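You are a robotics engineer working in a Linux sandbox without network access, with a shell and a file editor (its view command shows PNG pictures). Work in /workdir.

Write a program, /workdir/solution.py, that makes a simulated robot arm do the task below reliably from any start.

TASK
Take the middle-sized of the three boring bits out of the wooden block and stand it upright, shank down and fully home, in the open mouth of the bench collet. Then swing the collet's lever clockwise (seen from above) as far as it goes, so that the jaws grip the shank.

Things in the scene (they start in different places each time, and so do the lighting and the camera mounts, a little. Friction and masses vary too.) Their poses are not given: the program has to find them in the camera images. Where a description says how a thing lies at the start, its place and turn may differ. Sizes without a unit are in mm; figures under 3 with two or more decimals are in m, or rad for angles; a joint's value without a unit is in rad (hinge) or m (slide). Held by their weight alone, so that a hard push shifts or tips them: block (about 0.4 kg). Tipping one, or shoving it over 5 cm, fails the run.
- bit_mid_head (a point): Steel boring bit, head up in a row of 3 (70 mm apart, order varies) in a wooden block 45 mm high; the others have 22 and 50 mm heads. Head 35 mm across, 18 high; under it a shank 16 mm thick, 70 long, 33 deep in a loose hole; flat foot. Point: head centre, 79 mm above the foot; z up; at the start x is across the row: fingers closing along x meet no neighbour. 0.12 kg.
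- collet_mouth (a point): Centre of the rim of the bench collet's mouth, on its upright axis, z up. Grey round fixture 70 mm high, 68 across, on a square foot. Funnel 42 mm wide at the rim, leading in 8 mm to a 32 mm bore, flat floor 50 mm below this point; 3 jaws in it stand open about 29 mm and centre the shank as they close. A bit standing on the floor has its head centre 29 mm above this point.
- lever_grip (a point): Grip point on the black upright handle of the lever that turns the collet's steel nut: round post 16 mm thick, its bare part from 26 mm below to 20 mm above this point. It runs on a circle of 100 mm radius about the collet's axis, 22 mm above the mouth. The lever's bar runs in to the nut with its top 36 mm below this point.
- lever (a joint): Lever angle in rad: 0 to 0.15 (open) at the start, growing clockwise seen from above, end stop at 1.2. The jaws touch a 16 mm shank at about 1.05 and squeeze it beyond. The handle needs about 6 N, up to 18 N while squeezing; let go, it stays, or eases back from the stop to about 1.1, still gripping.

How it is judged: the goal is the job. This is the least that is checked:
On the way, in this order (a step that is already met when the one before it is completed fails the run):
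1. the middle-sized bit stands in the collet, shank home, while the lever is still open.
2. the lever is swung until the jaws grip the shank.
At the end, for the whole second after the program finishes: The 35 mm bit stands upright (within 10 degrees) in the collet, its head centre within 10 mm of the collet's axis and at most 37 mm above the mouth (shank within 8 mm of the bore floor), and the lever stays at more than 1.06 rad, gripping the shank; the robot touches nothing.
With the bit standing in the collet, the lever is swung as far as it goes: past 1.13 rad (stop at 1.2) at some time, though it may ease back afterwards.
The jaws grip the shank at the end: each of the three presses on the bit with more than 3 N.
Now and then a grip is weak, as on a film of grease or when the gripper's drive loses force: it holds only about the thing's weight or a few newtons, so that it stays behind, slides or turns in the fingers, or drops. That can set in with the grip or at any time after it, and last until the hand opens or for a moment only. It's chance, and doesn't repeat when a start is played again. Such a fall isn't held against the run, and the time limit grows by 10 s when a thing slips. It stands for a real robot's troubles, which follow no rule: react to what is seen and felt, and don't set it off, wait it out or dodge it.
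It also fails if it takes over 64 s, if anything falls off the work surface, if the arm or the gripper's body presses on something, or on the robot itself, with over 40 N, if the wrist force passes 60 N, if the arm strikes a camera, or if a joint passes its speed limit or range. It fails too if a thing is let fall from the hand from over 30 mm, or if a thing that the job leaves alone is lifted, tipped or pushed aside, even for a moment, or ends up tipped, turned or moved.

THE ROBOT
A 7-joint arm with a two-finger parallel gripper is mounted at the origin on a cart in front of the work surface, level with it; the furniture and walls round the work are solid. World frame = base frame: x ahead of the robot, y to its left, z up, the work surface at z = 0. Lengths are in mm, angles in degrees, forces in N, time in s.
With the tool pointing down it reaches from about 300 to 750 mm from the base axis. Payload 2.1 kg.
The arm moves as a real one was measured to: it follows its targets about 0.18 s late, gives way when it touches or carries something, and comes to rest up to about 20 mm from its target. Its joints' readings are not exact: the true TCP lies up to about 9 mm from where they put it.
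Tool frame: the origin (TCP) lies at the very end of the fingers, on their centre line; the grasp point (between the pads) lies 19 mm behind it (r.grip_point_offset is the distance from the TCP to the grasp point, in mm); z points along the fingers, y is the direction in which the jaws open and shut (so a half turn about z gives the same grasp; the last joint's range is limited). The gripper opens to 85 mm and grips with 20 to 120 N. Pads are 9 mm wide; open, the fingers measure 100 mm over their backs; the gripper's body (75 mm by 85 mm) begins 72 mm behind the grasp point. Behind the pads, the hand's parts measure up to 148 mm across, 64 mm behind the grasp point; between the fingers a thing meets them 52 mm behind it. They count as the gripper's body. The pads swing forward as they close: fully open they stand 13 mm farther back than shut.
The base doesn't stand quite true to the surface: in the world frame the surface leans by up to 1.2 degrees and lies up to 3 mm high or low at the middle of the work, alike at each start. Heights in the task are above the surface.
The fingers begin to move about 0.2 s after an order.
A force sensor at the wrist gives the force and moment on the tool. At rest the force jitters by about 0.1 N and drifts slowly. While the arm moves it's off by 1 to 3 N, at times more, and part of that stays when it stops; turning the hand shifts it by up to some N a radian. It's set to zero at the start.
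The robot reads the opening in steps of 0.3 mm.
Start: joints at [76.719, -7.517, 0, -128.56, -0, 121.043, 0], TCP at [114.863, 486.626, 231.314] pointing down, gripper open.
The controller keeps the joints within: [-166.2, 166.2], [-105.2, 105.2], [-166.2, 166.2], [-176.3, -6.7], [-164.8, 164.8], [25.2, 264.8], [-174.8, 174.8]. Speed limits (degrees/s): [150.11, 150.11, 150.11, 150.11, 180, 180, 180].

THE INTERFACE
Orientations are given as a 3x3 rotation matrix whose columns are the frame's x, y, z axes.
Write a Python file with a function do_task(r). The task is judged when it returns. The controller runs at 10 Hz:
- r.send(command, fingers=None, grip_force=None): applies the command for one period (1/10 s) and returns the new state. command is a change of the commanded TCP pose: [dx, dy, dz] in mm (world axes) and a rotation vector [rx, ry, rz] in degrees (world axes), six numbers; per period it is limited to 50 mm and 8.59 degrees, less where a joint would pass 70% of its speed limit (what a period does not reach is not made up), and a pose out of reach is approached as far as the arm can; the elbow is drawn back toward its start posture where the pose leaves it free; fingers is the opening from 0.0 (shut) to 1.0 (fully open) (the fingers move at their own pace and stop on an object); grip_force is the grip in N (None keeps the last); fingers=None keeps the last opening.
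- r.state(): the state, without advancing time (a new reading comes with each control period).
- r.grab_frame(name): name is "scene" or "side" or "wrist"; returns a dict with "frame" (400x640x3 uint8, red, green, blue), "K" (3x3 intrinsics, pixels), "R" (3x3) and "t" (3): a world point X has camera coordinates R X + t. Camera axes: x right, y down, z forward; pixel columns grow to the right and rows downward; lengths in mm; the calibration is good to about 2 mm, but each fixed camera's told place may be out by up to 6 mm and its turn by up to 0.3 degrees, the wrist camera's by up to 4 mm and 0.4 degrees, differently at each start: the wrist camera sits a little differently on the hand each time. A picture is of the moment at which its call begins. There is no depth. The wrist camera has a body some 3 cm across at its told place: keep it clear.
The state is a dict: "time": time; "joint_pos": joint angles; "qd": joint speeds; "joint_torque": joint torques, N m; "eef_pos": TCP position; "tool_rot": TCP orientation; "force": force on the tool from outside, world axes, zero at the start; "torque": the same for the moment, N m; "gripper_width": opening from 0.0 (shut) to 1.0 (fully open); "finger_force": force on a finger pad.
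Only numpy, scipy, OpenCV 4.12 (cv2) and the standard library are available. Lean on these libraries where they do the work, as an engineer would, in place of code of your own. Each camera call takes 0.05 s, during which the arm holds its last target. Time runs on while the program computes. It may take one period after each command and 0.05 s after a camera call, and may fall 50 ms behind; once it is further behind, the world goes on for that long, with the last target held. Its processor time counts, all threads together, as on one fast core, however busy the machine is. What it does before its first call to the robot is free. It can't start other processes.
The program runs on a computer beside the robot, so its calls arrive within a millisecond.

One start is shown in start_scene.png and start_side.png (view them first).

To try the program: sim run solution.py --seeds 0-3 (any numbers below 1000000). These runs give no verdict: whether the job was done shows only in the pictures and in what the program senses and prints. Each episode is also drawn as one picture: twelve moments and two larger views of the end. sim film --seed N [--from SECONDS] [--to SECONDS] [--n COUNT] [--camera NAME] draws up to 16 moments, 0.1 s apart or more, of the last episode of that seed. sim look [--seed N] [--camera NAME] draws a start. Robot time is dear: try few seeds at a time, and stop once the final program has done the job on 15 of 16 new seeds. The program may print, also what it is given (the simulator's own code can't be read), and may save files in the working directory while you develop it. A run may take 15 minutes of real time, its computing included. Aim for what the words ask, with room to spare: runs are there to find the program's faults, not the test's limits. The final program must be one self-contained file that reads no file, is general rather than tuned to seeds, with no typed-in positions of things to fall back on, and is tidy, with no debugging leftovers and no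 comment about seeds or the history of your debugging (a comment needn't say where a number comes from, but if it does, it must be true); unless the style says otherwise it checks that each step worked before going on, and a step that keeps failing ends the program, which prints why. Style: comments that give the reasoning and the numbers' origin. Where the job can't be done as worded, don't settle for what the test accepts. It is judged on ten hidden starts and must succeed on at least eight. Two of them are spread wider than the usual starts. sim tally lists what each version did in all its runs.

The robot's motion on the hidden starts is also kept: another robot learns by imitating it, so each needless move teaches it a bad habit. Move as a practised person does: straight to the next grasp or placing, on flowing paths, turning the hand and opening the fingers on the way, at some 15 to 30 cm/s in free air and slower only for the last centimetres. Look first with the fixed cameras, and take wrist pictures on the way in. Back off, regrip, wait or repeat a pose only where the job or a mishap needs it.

View /workdir/start_scene.png

View /workdir/start_side.png

```bash
cd /workdir; ls -la; sim --help; nproc; python3 -V
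```

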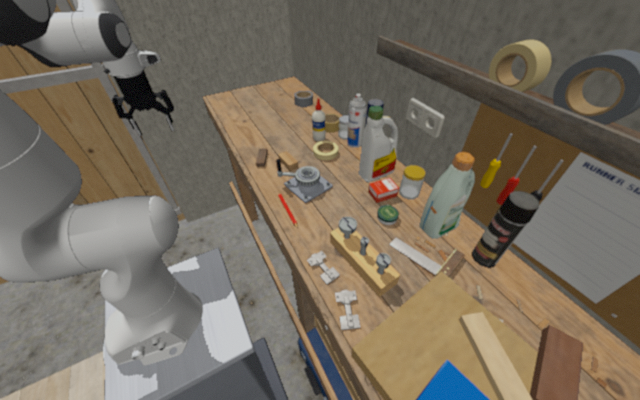

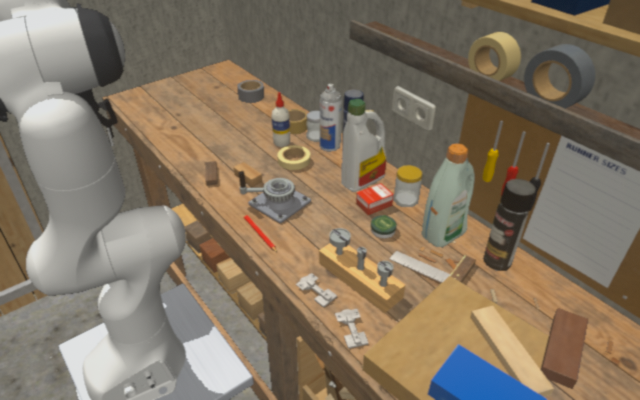

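```text
total 716
drwxr-xr-x  3 agent agent   4096 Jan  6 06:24 .
drwxr-xr-x 23 root  root    4096 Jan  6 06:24 ..
drwxr-xr-x  2 agent agent   4096 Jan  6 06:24 pics
-rw-r--r--  1 agent agent 385457 Jan  1  1970 start_scene.png
-rw-r--r--  1 agent agent 331185 Jan  1  1970 start_side.png
usage: sim [-h] {run,look,film,tally} ...

positional arguments:
  {run,look,film,tally}

options:
  -h, --help            show this help message and exit
4
Python 3.13.15
```

```bash
cd /workdir; for c in run look film tally; do sim $c --help; done; ls pics; sim look --seed 1; sim look --seed 2 --camera side; sim look --seed 0 --camera wrist; sim tally; python3 -c "import cv2,scipy,numpy;print(cv2.__version__,scipy.__version__,numpy.__version__)"; pip list 2>/dev/null
```

```text
usage: sim run [-h] [--seeds SEEDS] [--film] program

positional arguments:
  program

options:
  -h, --help     show this help message and exit
  --seeds SEEDS
  --film
usage: sim look [-h] [--seed SEED] [--camera CAMERA]

options:
  -h, --help       show this help message and exit
  --seed SEED
  --camera CAMERA
usage: sim film [-h] [--seed SEED] [--from START] [--to STOP] [--n N]
                [--camera CAMERA]

options:
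  -h, --help       show this help message and exit
  --seed SEED
  --from START
  --to STOP
  --n N
  --camera CAMERA
usage: sim tally [-h] [program]

positional arguments:
  program

options:
  -h, --help  show this help message and exit
picture: /workdir/pics/look_1.png
picture: /workdir/pics/look_2.png
picture: /workdir/pics/look_3.png
no runs yet
4.12.0 1.16.1 2.3.5
```

View /workdir/pics/look_1.png

View /workdir/pics/look_2.png

View /workdir/pics/look_3.png

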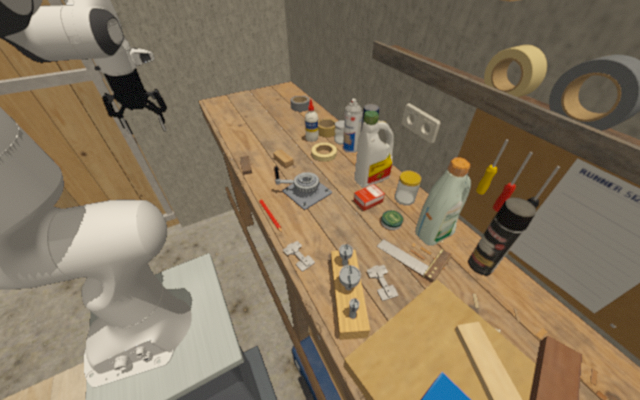

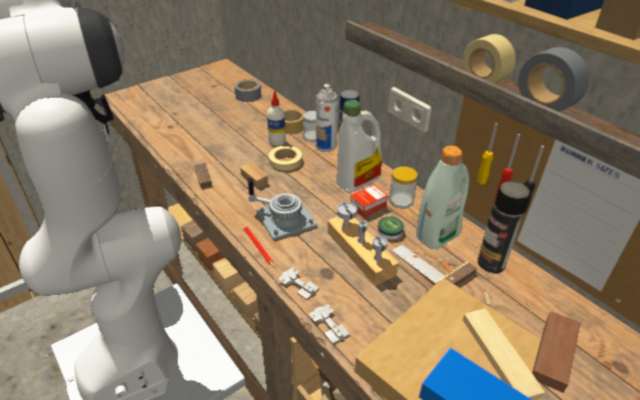

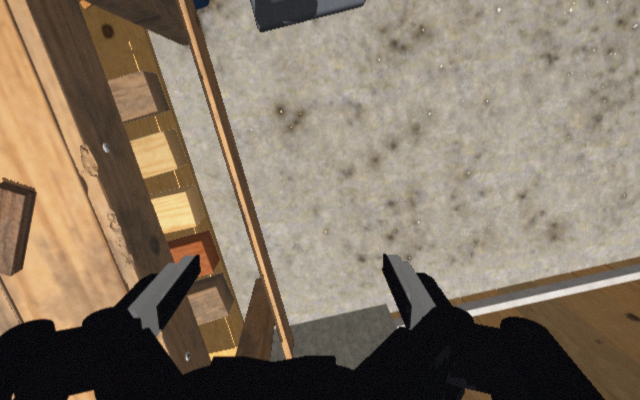

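```bash
cd /workdir; mkdir -p data; cat > grab.py <<'E'
import pickle,time,os,numpy as np
def do_task(r):
    d={n:r.grab_frame(n) for n in ("scene","side","wrist")}
    d['state']=r.state()
    k=len(os.listdir('/workdir/data'))
    pickle.dump(d,open('/workdir/data/start_%d.pkl'%time.time_ns(),'wb'))
    np.set_printoptions(precision=3,suppress=True)
    for n in ("scene","side","wrist"):
        f=d[n];print(n,np.array(f['K']).ravel(),-np.array(f['R']).T@f['t'],np.array(f['R']).ravel())
    print(d['state'],r.grip_point_offset,[a for a in dir(r) if a[0]!='_'])
E
time sim run grab.py --seeds 0-1; ls data
```

```text
seed 0: ran (1.45 s)
  peaks (forces smoothed over 0.04 s; joint_speed as a share of its limit): {'wrist_N': 0.03, 'joint_speed': 0.0}
  printed:
    scene [280.607   0.    321.81    0.    280.607 197.161   0.      0.      1.   ] [ 194.905 -437.119  682.986] [ 0.879 -0.476 -0.022 -0.347 -0.607 -0.715  0.327  0.636 -0.699]
    side [516.637   0.    300.855   0.    516.637 202.608   0.      0.      1.   ] [-105.451 -695.363  930.483] [ 0.8   -0.6   -0.014 -0.397 -0.511 -0.762  0.45   0.615 -0.647]
    wrist [363.44    0.    313.44    0.    363.44  196.003   0.      0.      1.   ] [ 88.027 421.453 400.358] [-0.973  0.229 -0.     0.222  0.944  0.244  0.056  0.237 -0.97 ]
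    {'time': 0.15, 'joint_pos': array([  76.719,   -7.178,    0.   , -128.551,   -0.   ,  121.043,
              0.   ]), 'qd': array([-0.073,  0.015,  0.015, -0.023,  0.097,  0.091, -0.048]), 'joint_torque': array([ -0.049, -26.888,  -0.194,  23.813,   0.689,   2.584,  -0.046]), 'eef_pos': array([114.738, 486.1  , 228.429]), 'tool_rot': array([[ 0.23 ,  0.973, -0.001],
           [ 0.973, -0.23 , -0.006],
           [-0.006,  0.   , -1.   ]]), 'force': array([-0.008,  0.08 , -0.067]), 'torque': array([-0.001, -0.005, -0.001]), 'finger_force': 0.0, 'gripper_width': 1.0012295081967213} 18.700000000000003 ['IKError', 'grab_frame', 'grip_point_offset', 'send', 'state']
seed 1: ran (1.45 s)
  peaks (forces smoothed over 0.04 s; joint_speed as a share of its limit): {'wrist_N': 0.03, 'joint_speed': 0.0}
  printed:
    scene [280.607   0.    321.81    0.    280.607 197.161   0.      0.      1.   ] [ 211.089 -418.694  685.275] [ 0.877 -0.481  0.001 -0.333 -0.61  -0.719  0.346  0.63  -0.695]
    side [516.637   0.    300.855   0.    516.637 202.608   0.      0.      1.   ] [ -87.745 -690.003  953.508] [ 0.808 -0.589 -0.003 -0.398 -0.542 -0.74   0.435  0.599 -0.672]
    wrist [363.44    0.    313.44    0.    363.44  196.003   0.      0.      1.   ] [ 88.027 421.453 400.36 ] [-0.973  0.229 -0.     0.222  0.944  0.244  0.056  0.237 -0.97 ]
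    {'time': 0.15, 'joint_pos': array([  76.719,   -7.178,   -0.   , -128.551,   -0.   ,  121.043,
              0.   ]), 'qd': array([-0.011, -0.078, -0.076,  0.052, -0.074,  0.002,  0.049]), 'joint_torque': array([ -0.048, -26.882,  -0.174,  23.793,   0.701,   2.584,  -0.032]), 'eef_pos': array([114.739, 486.099, 228.429]), 'tool_rot': array([[ 0.23 ,  0.973, -0.001],
           [ 0.973, -0.23 , -0.006],
           [-0.006,  0.   , -1.   ]]), 'force': array([ 0.075, -0.024,  0.028]), 'torque': array([-0.004,  0.002, -0.004]), 'finger_force': 0.0, 'gripper_width': 1.0012295081967213} 18.700000000000003 ['IKError', 'grab_frame', 'grip_point_offset', 'send', 'state']
2 run
start_1799216724398647569.pkl
start_1799216724708327090.pkl

real	0m4.518s
user	0m0.032s
sys	0m0.000s
```

```bash
cd /workdir; sed -i '/print/d;/for n in ("scene","side","wrist"):$/d' grab.py; cat grab.py; for s in $(seq 2 23); do sim run grab.py --seeds $s >/dev/null; done; ls data | wc -l
cat > mont.py <<'E'
import pickle,glob,cv2,numpy as np
fs=sorted(glob.glob('data/start_*'))
D=[pickle.load(open(f,'rb')) for f in fs]
def ortho(f,z,x0=250,x1=750,y0=-350,y1=400,s=1):
    xs,ys=np.meshgrid(np.arange(x1,x0,-s),np.arange(y1,y0,-s),indexing='ij')
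    P=np.stack([xs,ys,0*xs+z],-1)@np.array(f['R']).T+f['t']
    p=P@np.array(f['K']).T
    return cv2.remap(f['frame'],(p[...,0]/p[...,2]).astype('f4'),(p[...,1]/p[...,2]).astype('f4'),cv2.INTER_CUBIC)
if __name__=='__main__':
  for k in range(2):
    t=[cv2.resize(d['side']['frame'][130:370,180:480],None,fx=1.6,fy=1.6,interpolation=cv2.INTER_CUBIC) for d in D[12*k:12*k+12]]
    cv2.imwrite(f'm{k}.png',np.vstack([np.hstack(t[i:i+4]) for i in range(0,12,4)])[...,::-1])
  cv2.imwrite('o.png',np.vstack([np.hstack([ortho(D[i][n],45) for n in('scene','side')]) for i in (0,1)])[...,::-1])
E
python3 mont.py
```

View /workdir/m0.png

View /workdir/m1.png

View /workdir/o.png

```text
import pickle,time,os,numpy as np
def do_task(r):
    d={n:r.grab_frame(n) for n in ("scene","side","wrist")}
    d['state']=r.state()
    k=len(os.listdir('/workdir/data'))
    pickle.dump(d,open('/workdir/data/start_%d.pkl'%time.time_ns(),'wb'))
24
```

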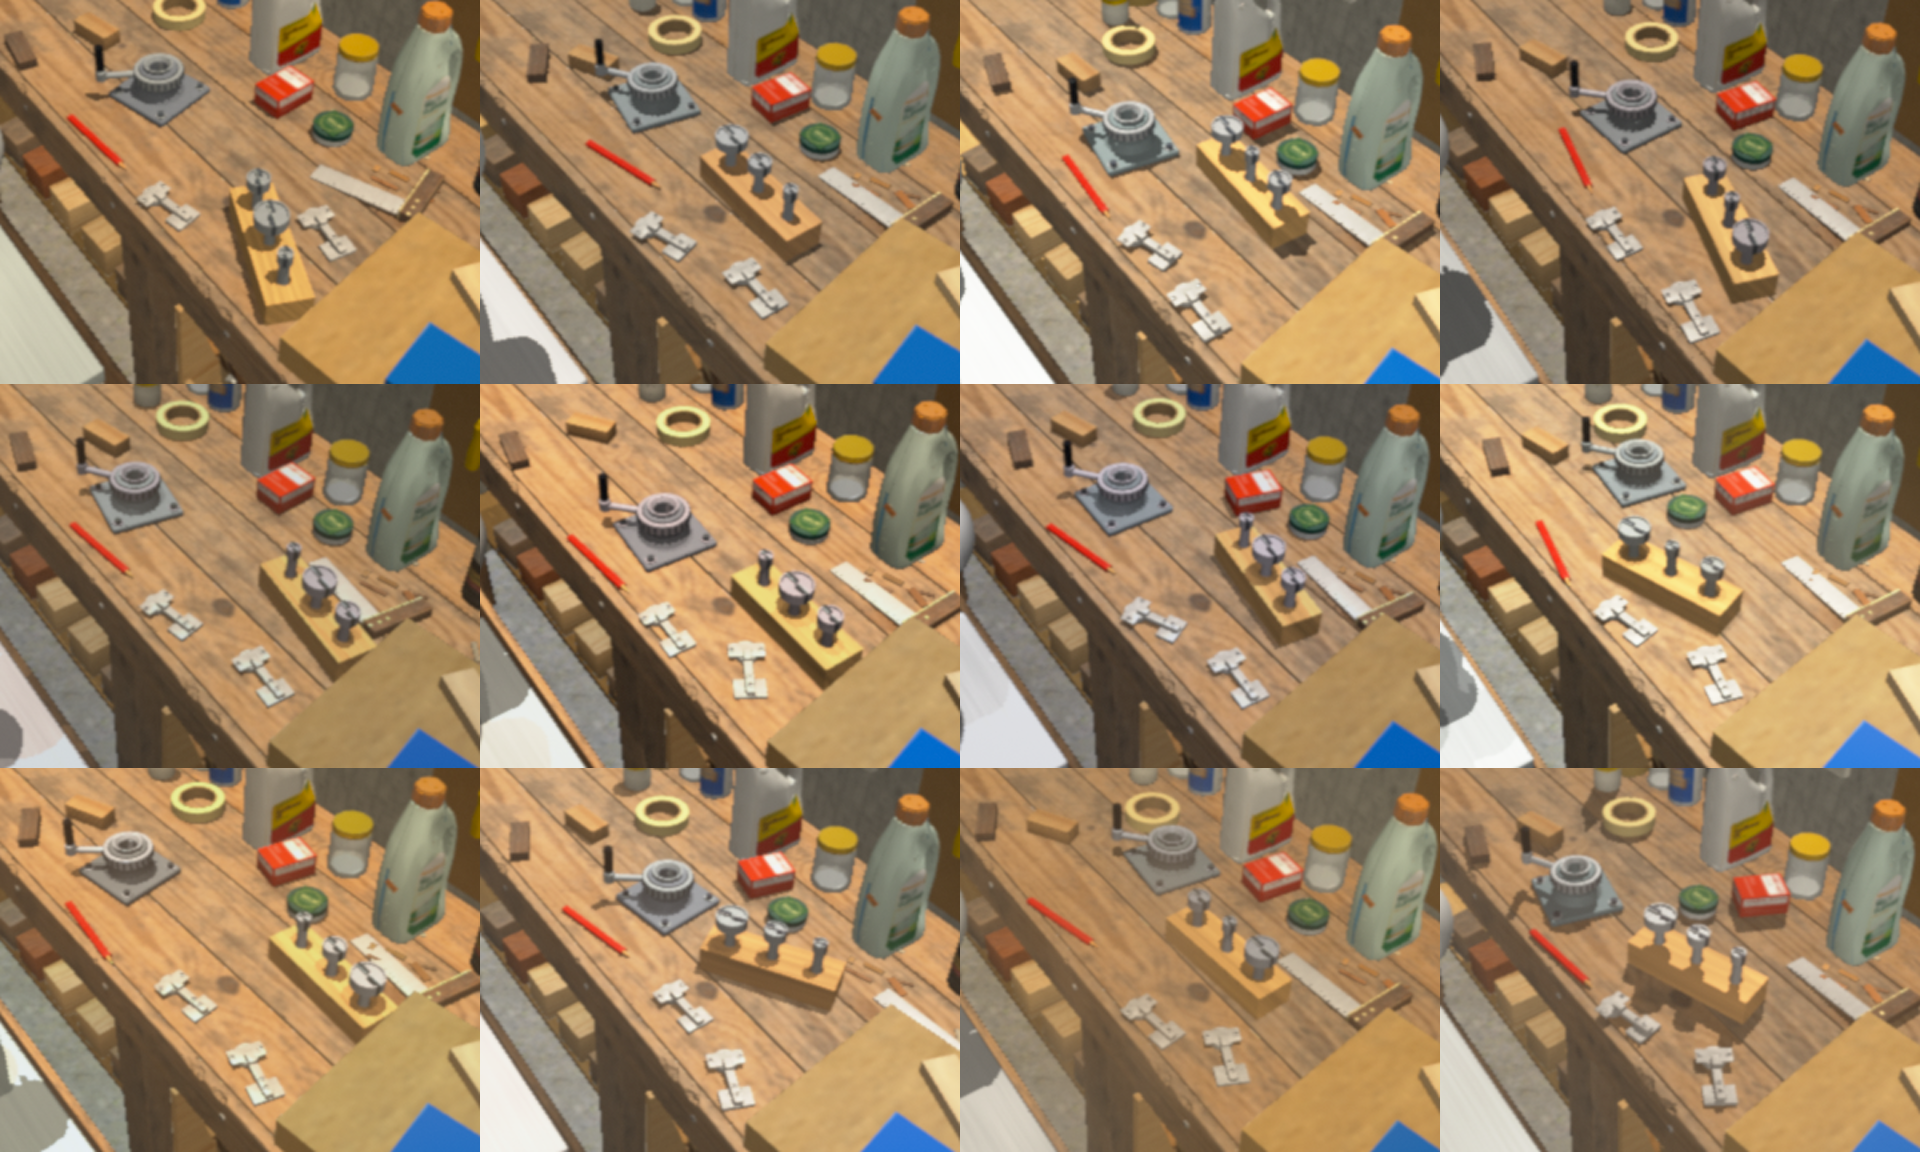

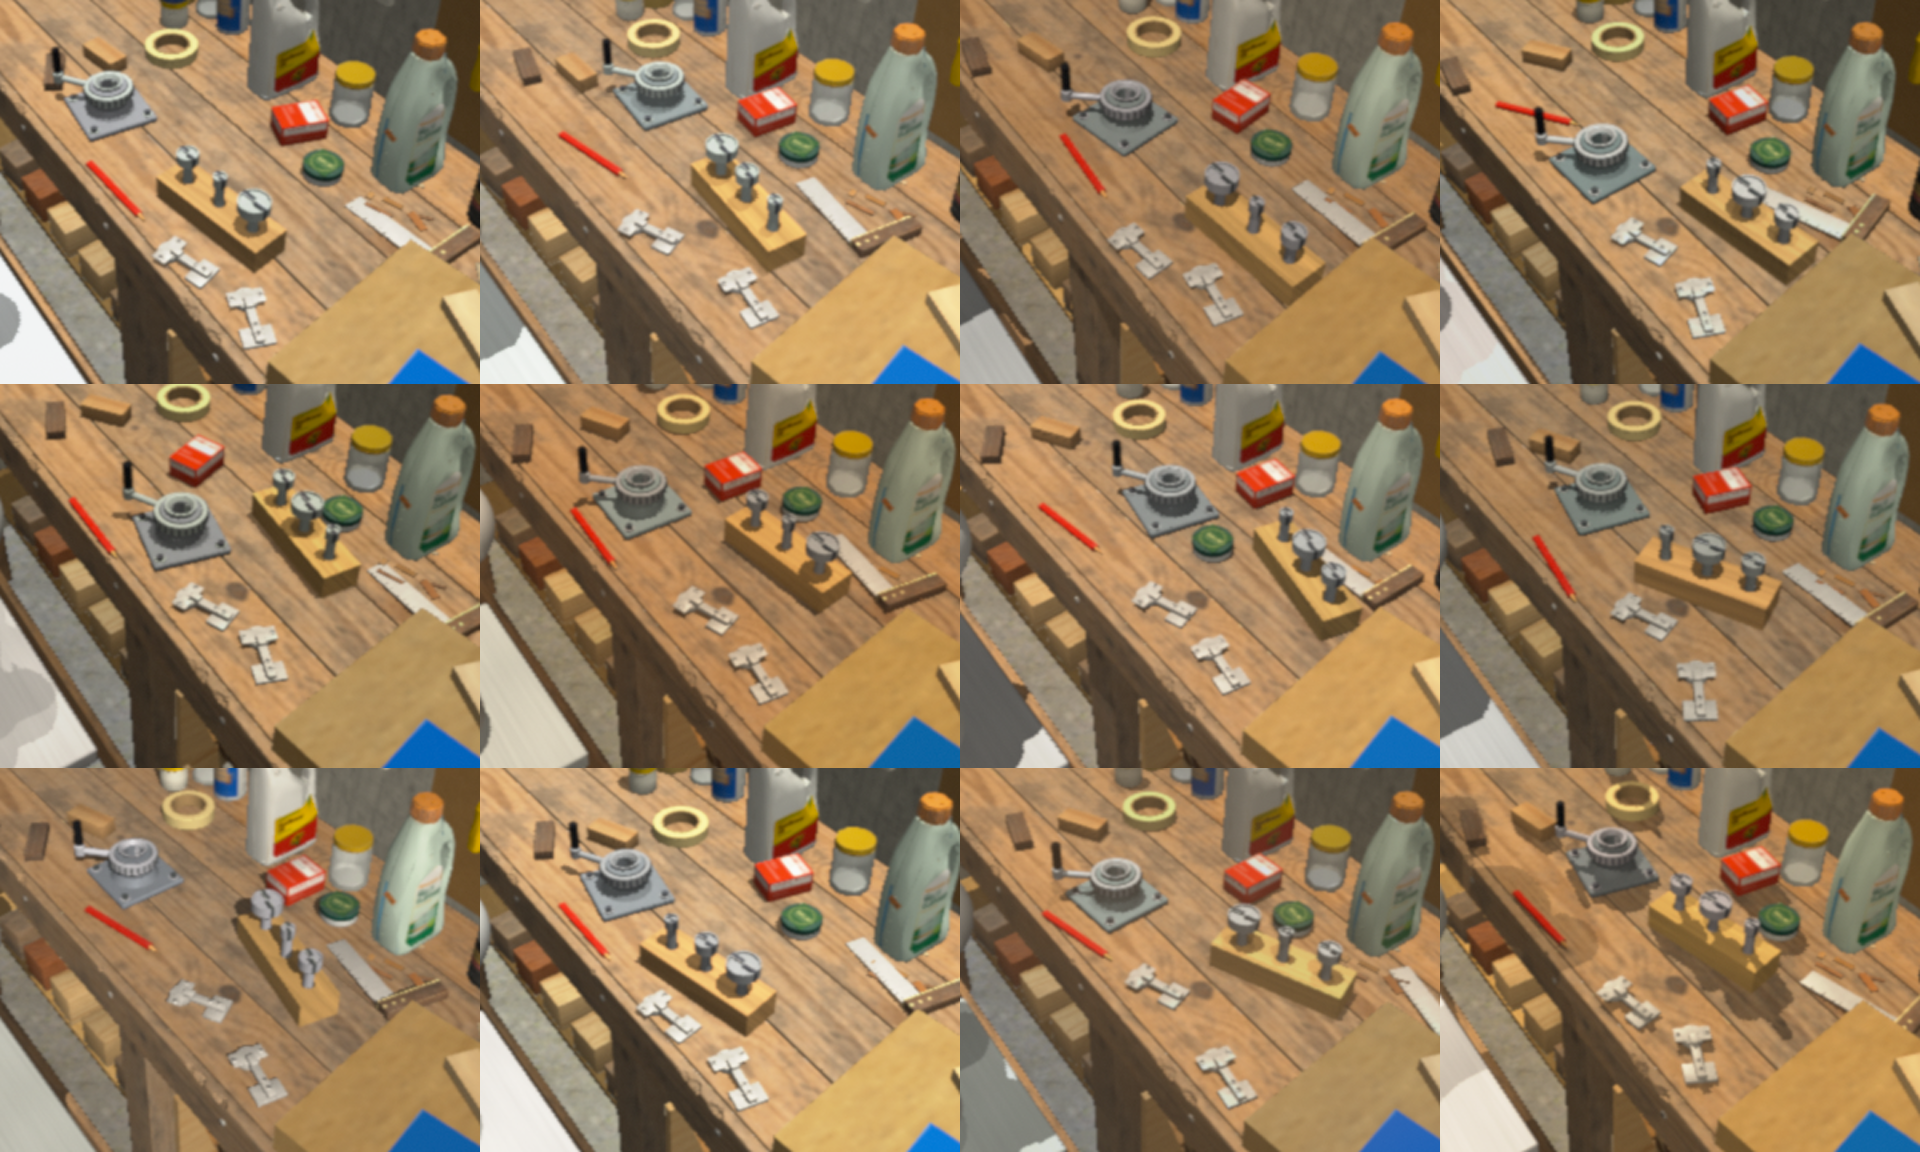

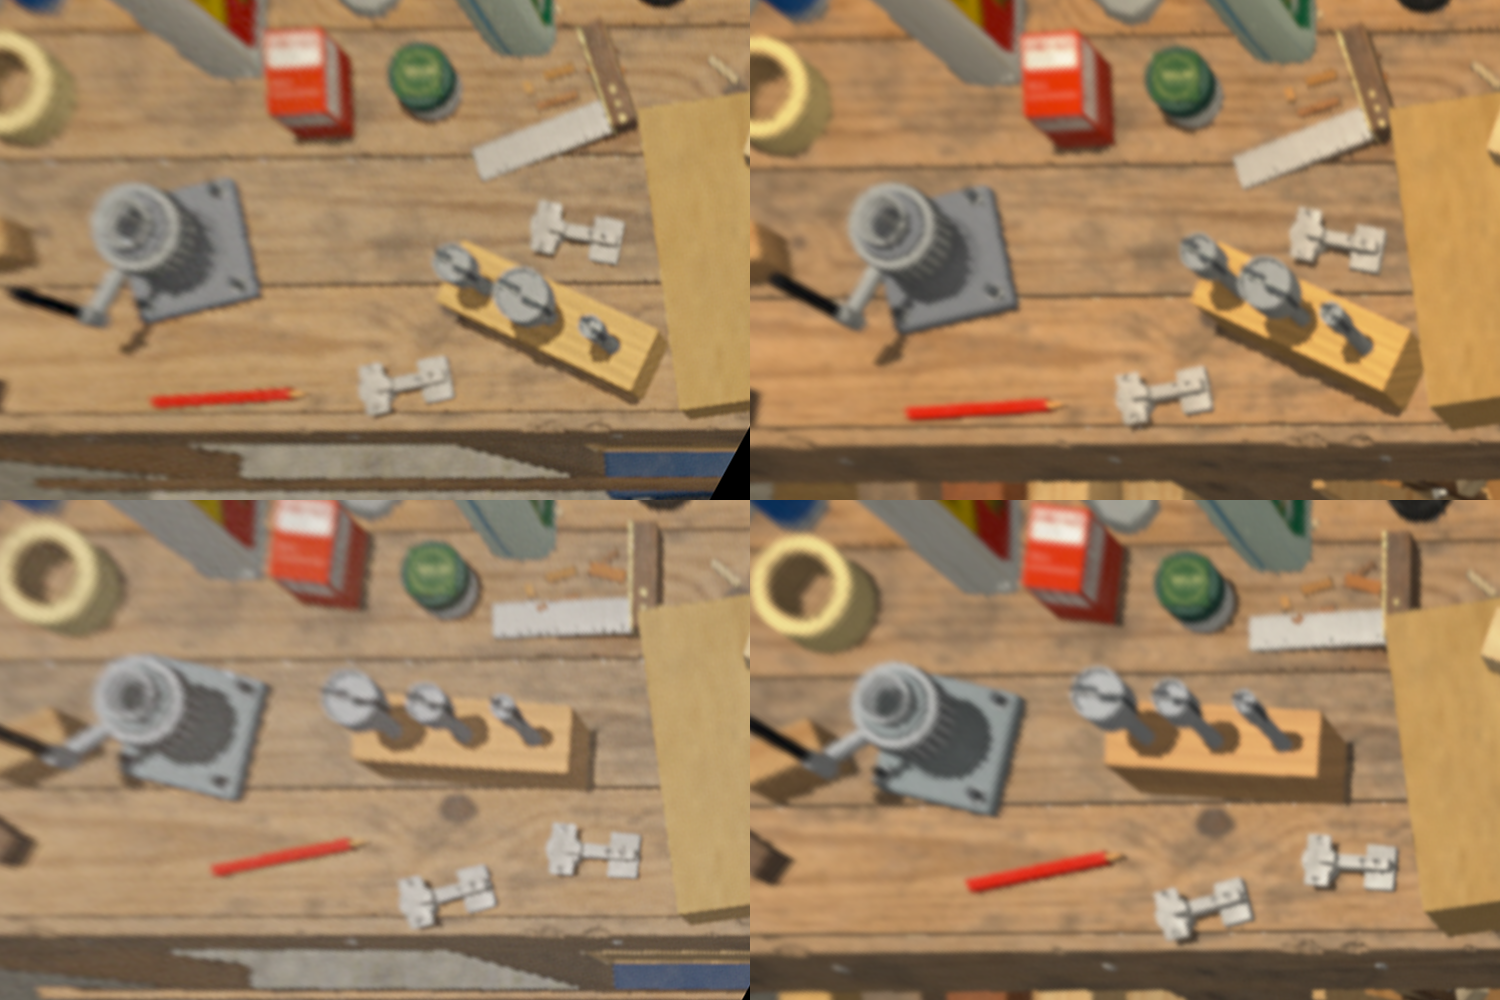

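```bash
cd /workdir; cat > explore.py <<'E'
import pickle,numpy as np
from scipy.spatial.transform import Rotation as Ro
def down(a):
    a=np.radians(a);return np.array([[np.cos(a),np.sin(a),0],[np.sin(a),-np.cos(a),0],[0,0,-1]])
def do_task(r):
    p=np.array([114.863,486.626,231.314]);az=76.719;log=[];fr=[]
    def go(q,a,T,f=None,hold=0):
        nonlocal p,az
        p0,a0=p.copy(),az;n=int(T*10)
        for i in range(1,n+1+hold):
            u=min(1,i/n);s=u**3*(10-15*u+6*u*u)
            pn=p0+s*(np.array(q)-p0);an=a0+s*(a-a0)
            st=r.send([*(pn-p),0,0,an-az],fingers=f);p,az=pn,an
            log.append((p.copy(),az,st))
        fr.append((r.grab_frame('wrist'),r.state()))
    go([530,290,220],90,2.5,hold=8)
    go([530,250,150],90,1,hold=8)
    go([510,0,200],90,1.6,hold=8)
    go([510,-65,170],90,1,f=.7,hold=8)
    go([510,-65,135],90,1,f=.41,hold=8)
    go([510,-65,135],90,.1,f=0,hold=8)
    fr.append((r.grab_frame('side'),r.state()))
    pickle.dump((log,fr),open('/workdir/explore.pkl','wb'))
E
sim run explore.py --seeds 0; cat > v.py <<'E'
import pickle,cv2,numpy as np
np.set_printoptions(precision=1,suppress=True,linewidth=200)
log,fr=pickle.load(open('explore.pkl','rb'))
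from scipy.spatial.transform import Rotation as Ro
from explore import down
for p,a,s in log: print('%.2f'%s['time'],p,s['eef_pos']-p,Ro.from_matrix(s['tool_rot']@down(a).T).as_rotvec(degrees=True),s['force'],'%.2f'%s['gripper_width'])
t=[cv2.resize(f['frame'],None,fx=1.5,fy=1.5,interpolation=cv2.INTER_CUBIC) for f,s in fr[:6]]
cv2.imwrite('o.png',np.vstack([np.hstack(t[i:i+2]) for i in (0,2,4)])[...,::-1])
for f,s in fr[:6]:
    np.set_printoptions(precision=3)
    print(s['tool_rot'].T@(-f['R'].T@f['t']-s['eef_pos']),(f['R']@s['tool_rot']).ravel())
E
python3 v.py
```

View /workdir/o.png

```text
seed 0: ran (13.65 s)
  peaks (forces smoothed over 0.04 s; joint_speed as a share of its limit): {'wrist_N': 0.99, 'joint_speed': 0.27}
seed 0 drawn, picture: /workdir/pics/film_25_0.png
1 run
0.10 [115.1 486.5 231.3] [-0.4 -0.4 -2.9] [-0.3  0.1 -0. ] [-0.  -0.2  0. ] 1.00
0.20 [116.7 485.7 231.3] [-2.   0.4 -2.8] [-0.3  0.1 -0.1] [-0.3 -0.  -0.3] 1.00
0.30 [120.8 483.8 231.2] [-6.1  2.3 -2.7] [-0.3  0.1 -0.2] [-0.3  0.  -0.1] 1.00
0.40 [128.  480.4 231. ] [-12.5   5.5  -2.5] [-0.3  0.1 -0.5] [-0.7  0.1  0.3] 1.00
0.50 [138.9 475.2 230.7] [-20.2   9.8  -2.3] [-0.3  0.1 -1.1] [-0.8  0.2  0.2] 1.00
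0.60 [153.6 468.3 230.3] [-27.8  14.4  -2.6] [-0.4  0.2 -1.5] [-1.5  0.1 -0. ] 1.00
0.70 [172.  459.6 229.8] [-34.4  18.7  -3.3] [-0.5  0.4 -1.8] [-1.8  0.3  0. ] 1.00
0.80 [194.  449.2 229.2] [-40.2  22.7  -4.2] [-0.6  0.6 -2.1] [-1.5  0.7 -0.7] 1.00
0.90 [219.  437.3 228.5] [-44.8  26.   -4.9] [-0.8  0.7 -2.3] [-1.5 -0.3 -0.5] 1.00
1.00 [246.6 424.2 227.7] [-48.5  28.4  -5.2] [-0.9  0.7 -2.5] [-0.4  0.7 -1.2] 1.00
1.10 [276.2 410.2 226.9] [-51.6  29.5  -4.9] [-0.9  0.8 -2.7] [-0.5  0.5 -0.5] 1.00
1.20 [306.9 395.7 226.1] [-54.4  29.1  -4.2] [-0.8  0.8 -2.8] [ 0.6  1.8 -0.7] 1.00
1.30 [338.  380.9 225.2] [-57.2  27.   -3.4] [-0.5  0.9 -2.9] [-2.3  0.2 -0.4] 1.00
1.40 [368.7 366.4 224.4] [-59.9  23.6  -2.8] [-0.1  0.9 -2.9] [-0.9  1.9 -0.7] 1.00
1.50 [398.2 352.4 223.6] [-60.7  20.2  -2. ] [ 0.1  0.8 -2.9] [-0.5  1.2  0. ] 1.00
1.60 [425.8 339.3 222.8] [-58.9  17.   -1.2] [ 0.1  0.6 -2.7] [-1.   1.3  0.7] 1.00
1.70 [450.9 327.5 222.2] [-54.5  13.8  -1. ] [-0.1  0.1 -2.5] [-1.  0.  0.] 1.00
1.80 [472.9 317.1 221.6] [-49.1  11.3  -1.5] [-0.2 -0.2 -2.3] [-2.   0.6 -0.2] 1.00
1.90 [491.3 308.3 221.1] [-42.6   9.4  -2.4] [-0.1 -0.4 -2.1] [-0.5 -0.3  0.2] 1.00
2.00 [506.  301.4 220.7] [-35.1   7.4  -3.6] [-0.1 -0.7 -1.8] [-1.  -0.3  0.5] 1.00
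2.10 [516.8 296.2 220.4] [-27.4   5.1  -4.9] [-0.1 -0.8 -1.6] [-1.5  0.1  0.9] 1.00
2.20 [524.1 292.8 220.2] [-20.1   2.2  -5.8] [-0.2 -0.9 -1.4] [-2.5 -0.3  0.2] 1.00
2.30 [528.1 290.9 220.1] [-13.3  -0.8  -6.4] [-0.4 -0.9 -1.3] [-1.5  0.9  0.6] 1.00
2.40 [529.7 290.1 220. ] [-7.5 -3.1 -6.6] [-0.5 -0.9 -1.1] [-1.4  0.1 -0.4] 1.00
2.50 [530. 290. 220.] [-3.7 -4.1 -6.7] [-0.6 -0.9 -1. ] [-1.8 -0.1 -0.1] 1.00
2.60 [530. 290. 220.] [-2.2 -3.7 -6.7] [-0.6 -0.9 -0.9] [-1.8  0.   0.1] 1.00
2.70 [530. 290. 220.] [-2.2 -2.5 -6.5] [-0.5 -0.8 -0.8] [-1.8  0.6 -0.3] 1.00
2.80 [530. 290. 220.] [-2.5 -1.5 -6.4] [-0.4 -0.7 -0.8] [-1.6  0.2 -0.2] 1.00
2.90 [530. 290. 220.] [-2.7 -0.9 -6.5] [-0.3 -0.7 -0.7] [-1.6 -0.   0.1] 1.00
3.00 [530. 290. 220.] [-2.7 -0.6 -6.6] [-0.2 -0.6 -0.7] [-1.9 -0.3  0.1] 1.00
3.10 [530. 290. 220.] [-2.8 -0.4 -6.7] [-0.1 -0.6 -0.7] [-1.5  0.5  0.1] 1.00
3.20 [530. 290. 220.] [-2.8 -0.1 -6.8] [-0.1 -0.5 -0.7] [-1.9 -0.1  0.1] 1.00
3.30 [530. 290. 220.] [-2.9  0.2 -6.9] [ 0.  -0.5 -0.7] [-1.7  0.1  0. ] 1.00
3.45 [530.  289.7 219.4] [-3.   0.9 -6.4] [ 0.1 -0.4 -0.7] [-2.   0.2  0.2] 1.00
3.55 [530.  287.7 215.9] [-3.1  3.  -3.1] [ 0.2 -0.4 -0.7] [-1.9  0.1  0.2] 1.00
3.65 [530.  283.5 208.6] [-3.   7.   3.9] [ 0.2 -0.3 -0.7] [-2.3  0.4  0.2] 1.00
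3.75 [530.  277.3 197.8] [-2.6 11.4 12.7] [ 0.2 -0.1 -0.9] [-1.9  0.6  0.3] 1.00
3.85 [530. 270. 185.] [-2.6 14.3 20.1] [-0.1  0.3 -1. ] [-1.3  0.4  1.1] 1.00
3.95 [530.  262.7 172.2] [-1.8 15.3 23. ] [-0.3  0.5 -1. ] [-1.8  1.   0.2] 1.00
4.05 [530.  256.5 161.4] [-0.8 13.7 20.7] [-0.4  0.5 -1. ] [-1.5  0.1  0.4] 1.00
4.15 [530.  252.3 154.1] [-0.3 10.  14.2] [-0.5  0.6 -1.1] [-1.6 -0.7 -0.6] 1.00
4.25 [530.  250.3 150.6] [-0.5  5.3  5.9] [-0.6  0.7 -1.1] [-1.6 -0.9  0.1] 1.00
4.35 [530. 250. 150.] [-1.   1.4 -1.2] [-0.7  0.7 -1.1] [-1.8 -0.7 -1.2] 1.00
4.45 [530. 250. 150.] [-1.6 -0.1 -4.6] [-0.7  0.8 -1.1] [-1.7  0.3 -0.7] 1.00
4.55 [530. 250. 150.] [-1.9  0.3 -5. ] [-0.6  0.8 -1.1] [-1.5  0.5  0.3] 1.00
4.65 [530. 250. 150.] [-2.1  1.2 -5.1] [-0.5  0.8 -1. ] [-1.7  0.4 -0.1] 1.00
4.75 [530. 250. 150.] [-2.3  1.8 -5.2] [-0.5  0.9 -1. ] [-2.  -0.1  0.5] 1.00
4.85 [530. 250. 150.] [-2.5  2.1 -5.3] [-0.4  0.9 -0.9] [-1.8 -0.1 -0. ] 1.00
4.95 [530. 250. 150.] [-2.5  2.2 -5.3] [-0.3  0.9 -1. ] [-1.8  0.4 -0. ] 1.00
5.05 [530. 250. 150.] [-2.5  2.3 -5.4] [-0.3  1.  -1. ] [-2.1  0.1  0.2] 1.00
5.15 [530. 250. 150.] [-2.6  2.5 -5.5] [-0.2  1.  -1. ] [-2.3  0.1 -0.2] 1.00
5.30 [530.  249.4 150.1] [-2.6  3.3 -5.7] [-0.1  1.  -1. ] [-1.8  0.2 -0. ] 1.00
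5.40 [529.7 246.  150.8] [-2.4  6.8 -6.5] [-0.1  1.  -1. ] [-2.2  0.5 -0.1] 1.00
5.50 [529.  237.8 152.4] [-1.4 14.2 -8.1] [-0.1  1.1 -1.1] [-2.4  0.2 -0. ] 1.00
5.60 [527.9 224.1 155.2] [  1.1  24.5 -11. ] [-0.1  1.1 -1.1] [-2.2  0.9  0.4] 1.00
5.70 [526.4 205.  159. ] [  4.   35.7 -14.6] [-0.2  1.1 -1.1] [-1.8  0.9  0.5] 1.00
5.80 [524.5 181.2 163.8] [  6.8  45.8 -17.8] [-0.2  1.2 -1.1] [-1.1  1.   0.1] 1.00
5.90 [522.3 154.  169.2] [  9.5  53.4 -19.8] [-0.2  1.2 -1.1] [-1.8 -0.7  1.1] 1.00
6.00 [520. 125. 175.] [ 12.2  57.3 -20.3] [-0.2  1.  -1.1] [-0.2  1.6  1.2] 1.00
6.10 [517.7  96.  180.8] [ 14.5  57.4 -19.8] [-0.1  0.8 -1.1] [-1.1  1.3  1.1] 1.00
6.20 [515.5  68.8 186.2] [ 15.9  54.  -18.6] [ 0.   0.5 -1.2] [-2.1 -0.1  1. ] 1.00
6.30 [513.6  45.  191. ] [ 15.9  47.7 -17. ] [ 0.1  0.2 -1.2] [-3.2 -1.9  0.4] 1.00
6.40 [512.1  25.9 194.8] [ 14.4  39.3 -15.1] [ 0.2  0.1 -1.3] [-2.3 -0.4 -0.6] 1.00
6.50 [511.   12.2 197.6] [ 12.4  29.8 -12.9] [ 0.2  0.1 -1.3] [-3.5 -1.  -0.3] 1.00
6.60 [510.3   4.  199.2] [ 10.4  20.2 -10.7] [ 0.3  0.1 -1.3] [-2.4 -1.4  0.1] 1.00
6.70 [510.    0.6 199.9] [ 8.8 11.8 -8.7] [ 0.4  0.  -1.3] [-0.6 -0.7  1.1] 1.00
6.80 [510.   0. 200.] [ 7.7  6.  -7.5] [ 0.4  0.  -1.3] [-2.2 -0.5  0.3] 1.00
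6.90 [510.   0. 200.] [ 7.2  3.6 -7.3] [ 0.4  0.  -1.3] [-2.2 -0.1  1. ] 1.00
7.00 [510.   0. 200.] [ 6.9  3.4 -7.5] [ 0.4  0.  -1.3] [-1.9  0.6  0.4] 1.00
7.10 [510.   0. 200.] [ 6.7  4.1 -7.8] [ 0.4  0.1 -1.2] [-1.9  0.7  0.4] 1.00
7.20 [510.   0. 200.] [ 6.6  4.6 -7.8] [ 0.4  0.1 -1.1] [-1.9  0.6  0.2] 1.00
7.30 [510.   0. 200.] [ 6.6  4.7 -7.8] [ 0.4  0.1 -1.1] [-1.7  0.5  0.2] 1.00
7.40 [510.   0. 200.] [ 6.6  4.6 -7.8] [ 0.4  0.1 -1.1] [-1.8  0.3  0.4] 1.00
7.50 [510.   0. 200.] [ 6.6  4.4 -7.8] [ 0.4  0.1 -1.2] [-1.6  0.1  0.3] 1.00
7.60 [510.   0. 200.] [ 6.6  4.3 -7.7] [ 0.3  0.1 -1.2] [-1.7  0.3  0.2] 1.00
7.75 [510.   -0.6 199.7] [ 6.6  4.8 -7.5] [ 0.3  0.1 -1.2] [-1.7  0.5  0. ] 1.00
7.85 [510.   -3.8 198.3] [ 6.5  7.8 -6. ] [ 0.3  0.1 -1.1] [-1.5  0.5  0.2] 1.00
7.95 [510.  -10.6 195.1] [ 6.2 13.4 -3.2] [ 0.3  0.1 -1.1] [-1.7  0.9  0.3] 0.84
8.05 [510.  -20.6 190.5] [ 5.1 19.7  0.4] [ 0.3  0.3 -1.1] [-1.8  1.4 -0.2] 0.70
8.15 [510.  -32.5 185. ] [ 3.  24.4  3.9] [ 0.3  0.5 -1. ] [-2.6  0.3  0.3] 0.70
8.25 [510.  -44.4 179.5] [ 0.2 26.1  6.7] [ 0.3  0.8 -1. ] [-1.6 -0.2  0.5] 0.70
8.35 [510.  -54.4 174.9] [-1.7 24.3  7.9] [ 0.3  0.8 -1. ] [-2.8 -0.9  1.2] 0.70
8.45 [510.  -61.2 171.7] [-2.6 19.3  6.7] [ 0.3  0.8 -1. ] [-2.9 -0.1  0.8] 0.70
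8.55 [510.  -64.4 170.3] [-3.2 12.4  3.7] [ 0.2  0.8 -1. ] [-1.8 -0.6 -0.2] 0.70
8.65 [510. -65. 170.] [-3.4  6.3  0.2] [ 0.2  0.9 -1. ] [-1.9 -1.6 -0.7] 0.70
8.75 [510. -65. 170.] [-3.4  3.2 -2. ] [ 0.1  1.  -1. ] [-1.4  0.1 -0. ] 0.70
8.85 [510. -65. 170.] [-3.5  2.5 -2.6] [ 0.1  1.  -1. ] [-1.8  0.3 -0.1] 0.70
8.95 [510. -65. 170.] [-3.4  2.8 -2.6] [ 0.1  1.  -1. ] [-2.4  0.3  0.2] 0.70
9.05 [510. -65. 170.] [-3.3  3.2 -2.6] [ 0.1  1.  -1. ] [-2.1 -0.1  0.2] 0.70
9.15 [510. -65. 170.] [-3.3  3.3 -2.6] [ 0.1  1.  -1. ] [-2.   0.1  0.2] 0.70
9.25 [510. -65. 170.] [-3.3  3.3 -2.6] [ 0.1  1.  -1. ] [-2.   0.2  0.4] 0.70
9.35 [510. -65. 170.] [-3.3  3.2 -2.6] [ 0.1  1.  -1. ] [-1.8  0.1  0.2] 0.70
9.45 [510. -65. 170.] [-3.3  3.2 -2.6] [ 0.1  1.  -1. ] [-1.9  0.2  0.1] 0.70
9.60 [510.  -65.  169.7] [-3.3  3.1 -2.3] [ 0.1  1.  -1. ] [-1.9  0.1  0.3] 0.70
9.70 [510. -65. 168.] [-3.3  3.2 -0.6] [ 0.1  1.  -1. ] [-2.   0.1  0.4] 0.70
9.80 [510.  -65.  164.3] [-3.1  3.1  3.1] [ 0.1  0.9 -1. ] [-1.9  0.3  0.2] 0.54
9.90 [510.  -65.  158.9] [-2.9  3.   7.4] [ 0.1  0.9 -1. ] [-2.3  0.5  0.5] 0.41
10.00 [510.  -65.  152.5] [-2.8  2.9 10.7] [ 0.   0.8 -1. ] [-1.9  0.7  0.2] 0.41
10.10 [510.  -65.  146.1] [-2.8  2.7 11.8] [-0.   0.8 -1. ] [-1.4  0.3  0.6] 0.41
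10.20 [510.  -65.  140.7] [-2.9  2.5 10.5] [-0.1  0.8 -0.9] [-2.2  0.7 -0.2] 0.41
10.30 [510. -65. 137.] [-3.1  2.3  7.3] [-0.2  0.9 -0.9] [-1.7 -0.2  0.5] 0.41
10.40 [510.  -65.  135.3] [-3.2  2.1  3.1] [-0.2  0.9 -0.9] [-2.2  0.7  0.1] 0.41
10.50 [510. -65. 135.] [-3.2  2.  -0.6] [-0.2  1.  -0.9] [-1.7  0.2  0.4] 0.41
10.60 [510. -65. 135.] [-3.1  1.9 -2.5] [-0.3  1.1 -0.9] [-1.4  0.2  0.3] 0.41
10.70 [510. -65. 135.] [-3.   1.9 -2.8] [-0.2  1.1 -0.9] [-1.4  0.2  0.5] 0.41
10.80 [510. -65. 135.] [-3.   1.9 -2.8] [-0.2  1.  -0.9] [-1.9  0.2  0.2] 0.41
10.90 [510. -65. 135.] [-2.9  1.9 -2.8] [-0.2  1.  -0.9] [-1.7  0.3  0.6] 0.41
11.00 [510. -65. 135.] [-2.9  2.  -2.8] [-0.2  1.  -0.9] [-1.6  0.3  0.1] 0.41
11.10 [510. -65. 135.] [-2.9  2.  -2.8] [-0.2  1.  -0.9] [-1.8 -0.   0.4] 0.41
11.20 [510. -65. 135.] [-2.9  2.  -2.8] [-0.2  1.  -0.9] [-1.8  0.3  0.3] 0.41
11.30 [510. -65. 135.] [-2.9  2.  -2.8] [-0.2  1.  -0.9] [-1.9  0.2  0.4] 0.41
11.45 [510. -65. 135.] [-2.9  2.1 -2.8] [-0.2  1.  -0.9] [-2.1  0.3  0.3] 0.41
11.55 [510. -65. 135.] [-2.9  2.1 -2.8] [-0.2  1.  -0.9] [-1.7  0.5  0.4] 0.41
11.65 [510. -65. 135.] [-2.9  2.1 -2.8] [-0.2  1.  -0.9] [-1.9  0.4  0.4] 0.25
11.75 [510. -65. 135.] [-2.9  2.1 -2.8] [-0.2  1.  -0.9] [-1.8  0.   0.3] 0.08
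11.85 [510. -65. 135.] [-2.9  2.2 -2.8] [-0.2  1.  -0.9] [-2.   0.1  0.4] 0.00
11.95 [510. -65. 135.] [-2.9  2.2 -2.8] [-0.2  1.  -0.9] [-1.7  0.2  0. ] 0.00
12.05 [510. -65. 135.] [-2.9  2.2 -2.8] [-0.2  1.  -0.9] [-2.   0.2  0.2] 0.00
12.15 [510. -65. 135.] [-2.9  2.2 -2.8] [-0.1  1.  -0.9] [-1.8  0.2  0.2] 0.00
12.25 [510. -65. 135.] [-2.9  2.2 -2.8] [-0.1  1.  -0.9] [-1.7  0.4  0.3] 0.00
[ -70.088  -11.178 -171.609] [-0.001 -1.     0.001  0.969 -0.001 -0.249  0.249  0.     0.969]
[ -70.05   -11.15  -171.598] [-0.001 -1.     0.     0.968 -0.001 -0.249  0.249  0.     0.968]
[ -70.029  -11.142 -171.513] [-0.001 -1.     0.     0.968 -0.001 -0.25   0.25  -0.     0.968]
[ -70.033  -11.144 -171.526] [-0.001 -1.     0.     0.968 -0.001 -0.25   0.25  -0.     0.968]
[ -70.043  -11.147 -171.536] [-0.001 -1.     0.     0.968 -0.001 -0.249  0.249 -0.     0.968]
[ -70.043  -11.147 -171.532] [-0.001 -1.     0.     0.968 -0.001 -0.25   0.25  -0.     0.968]
```

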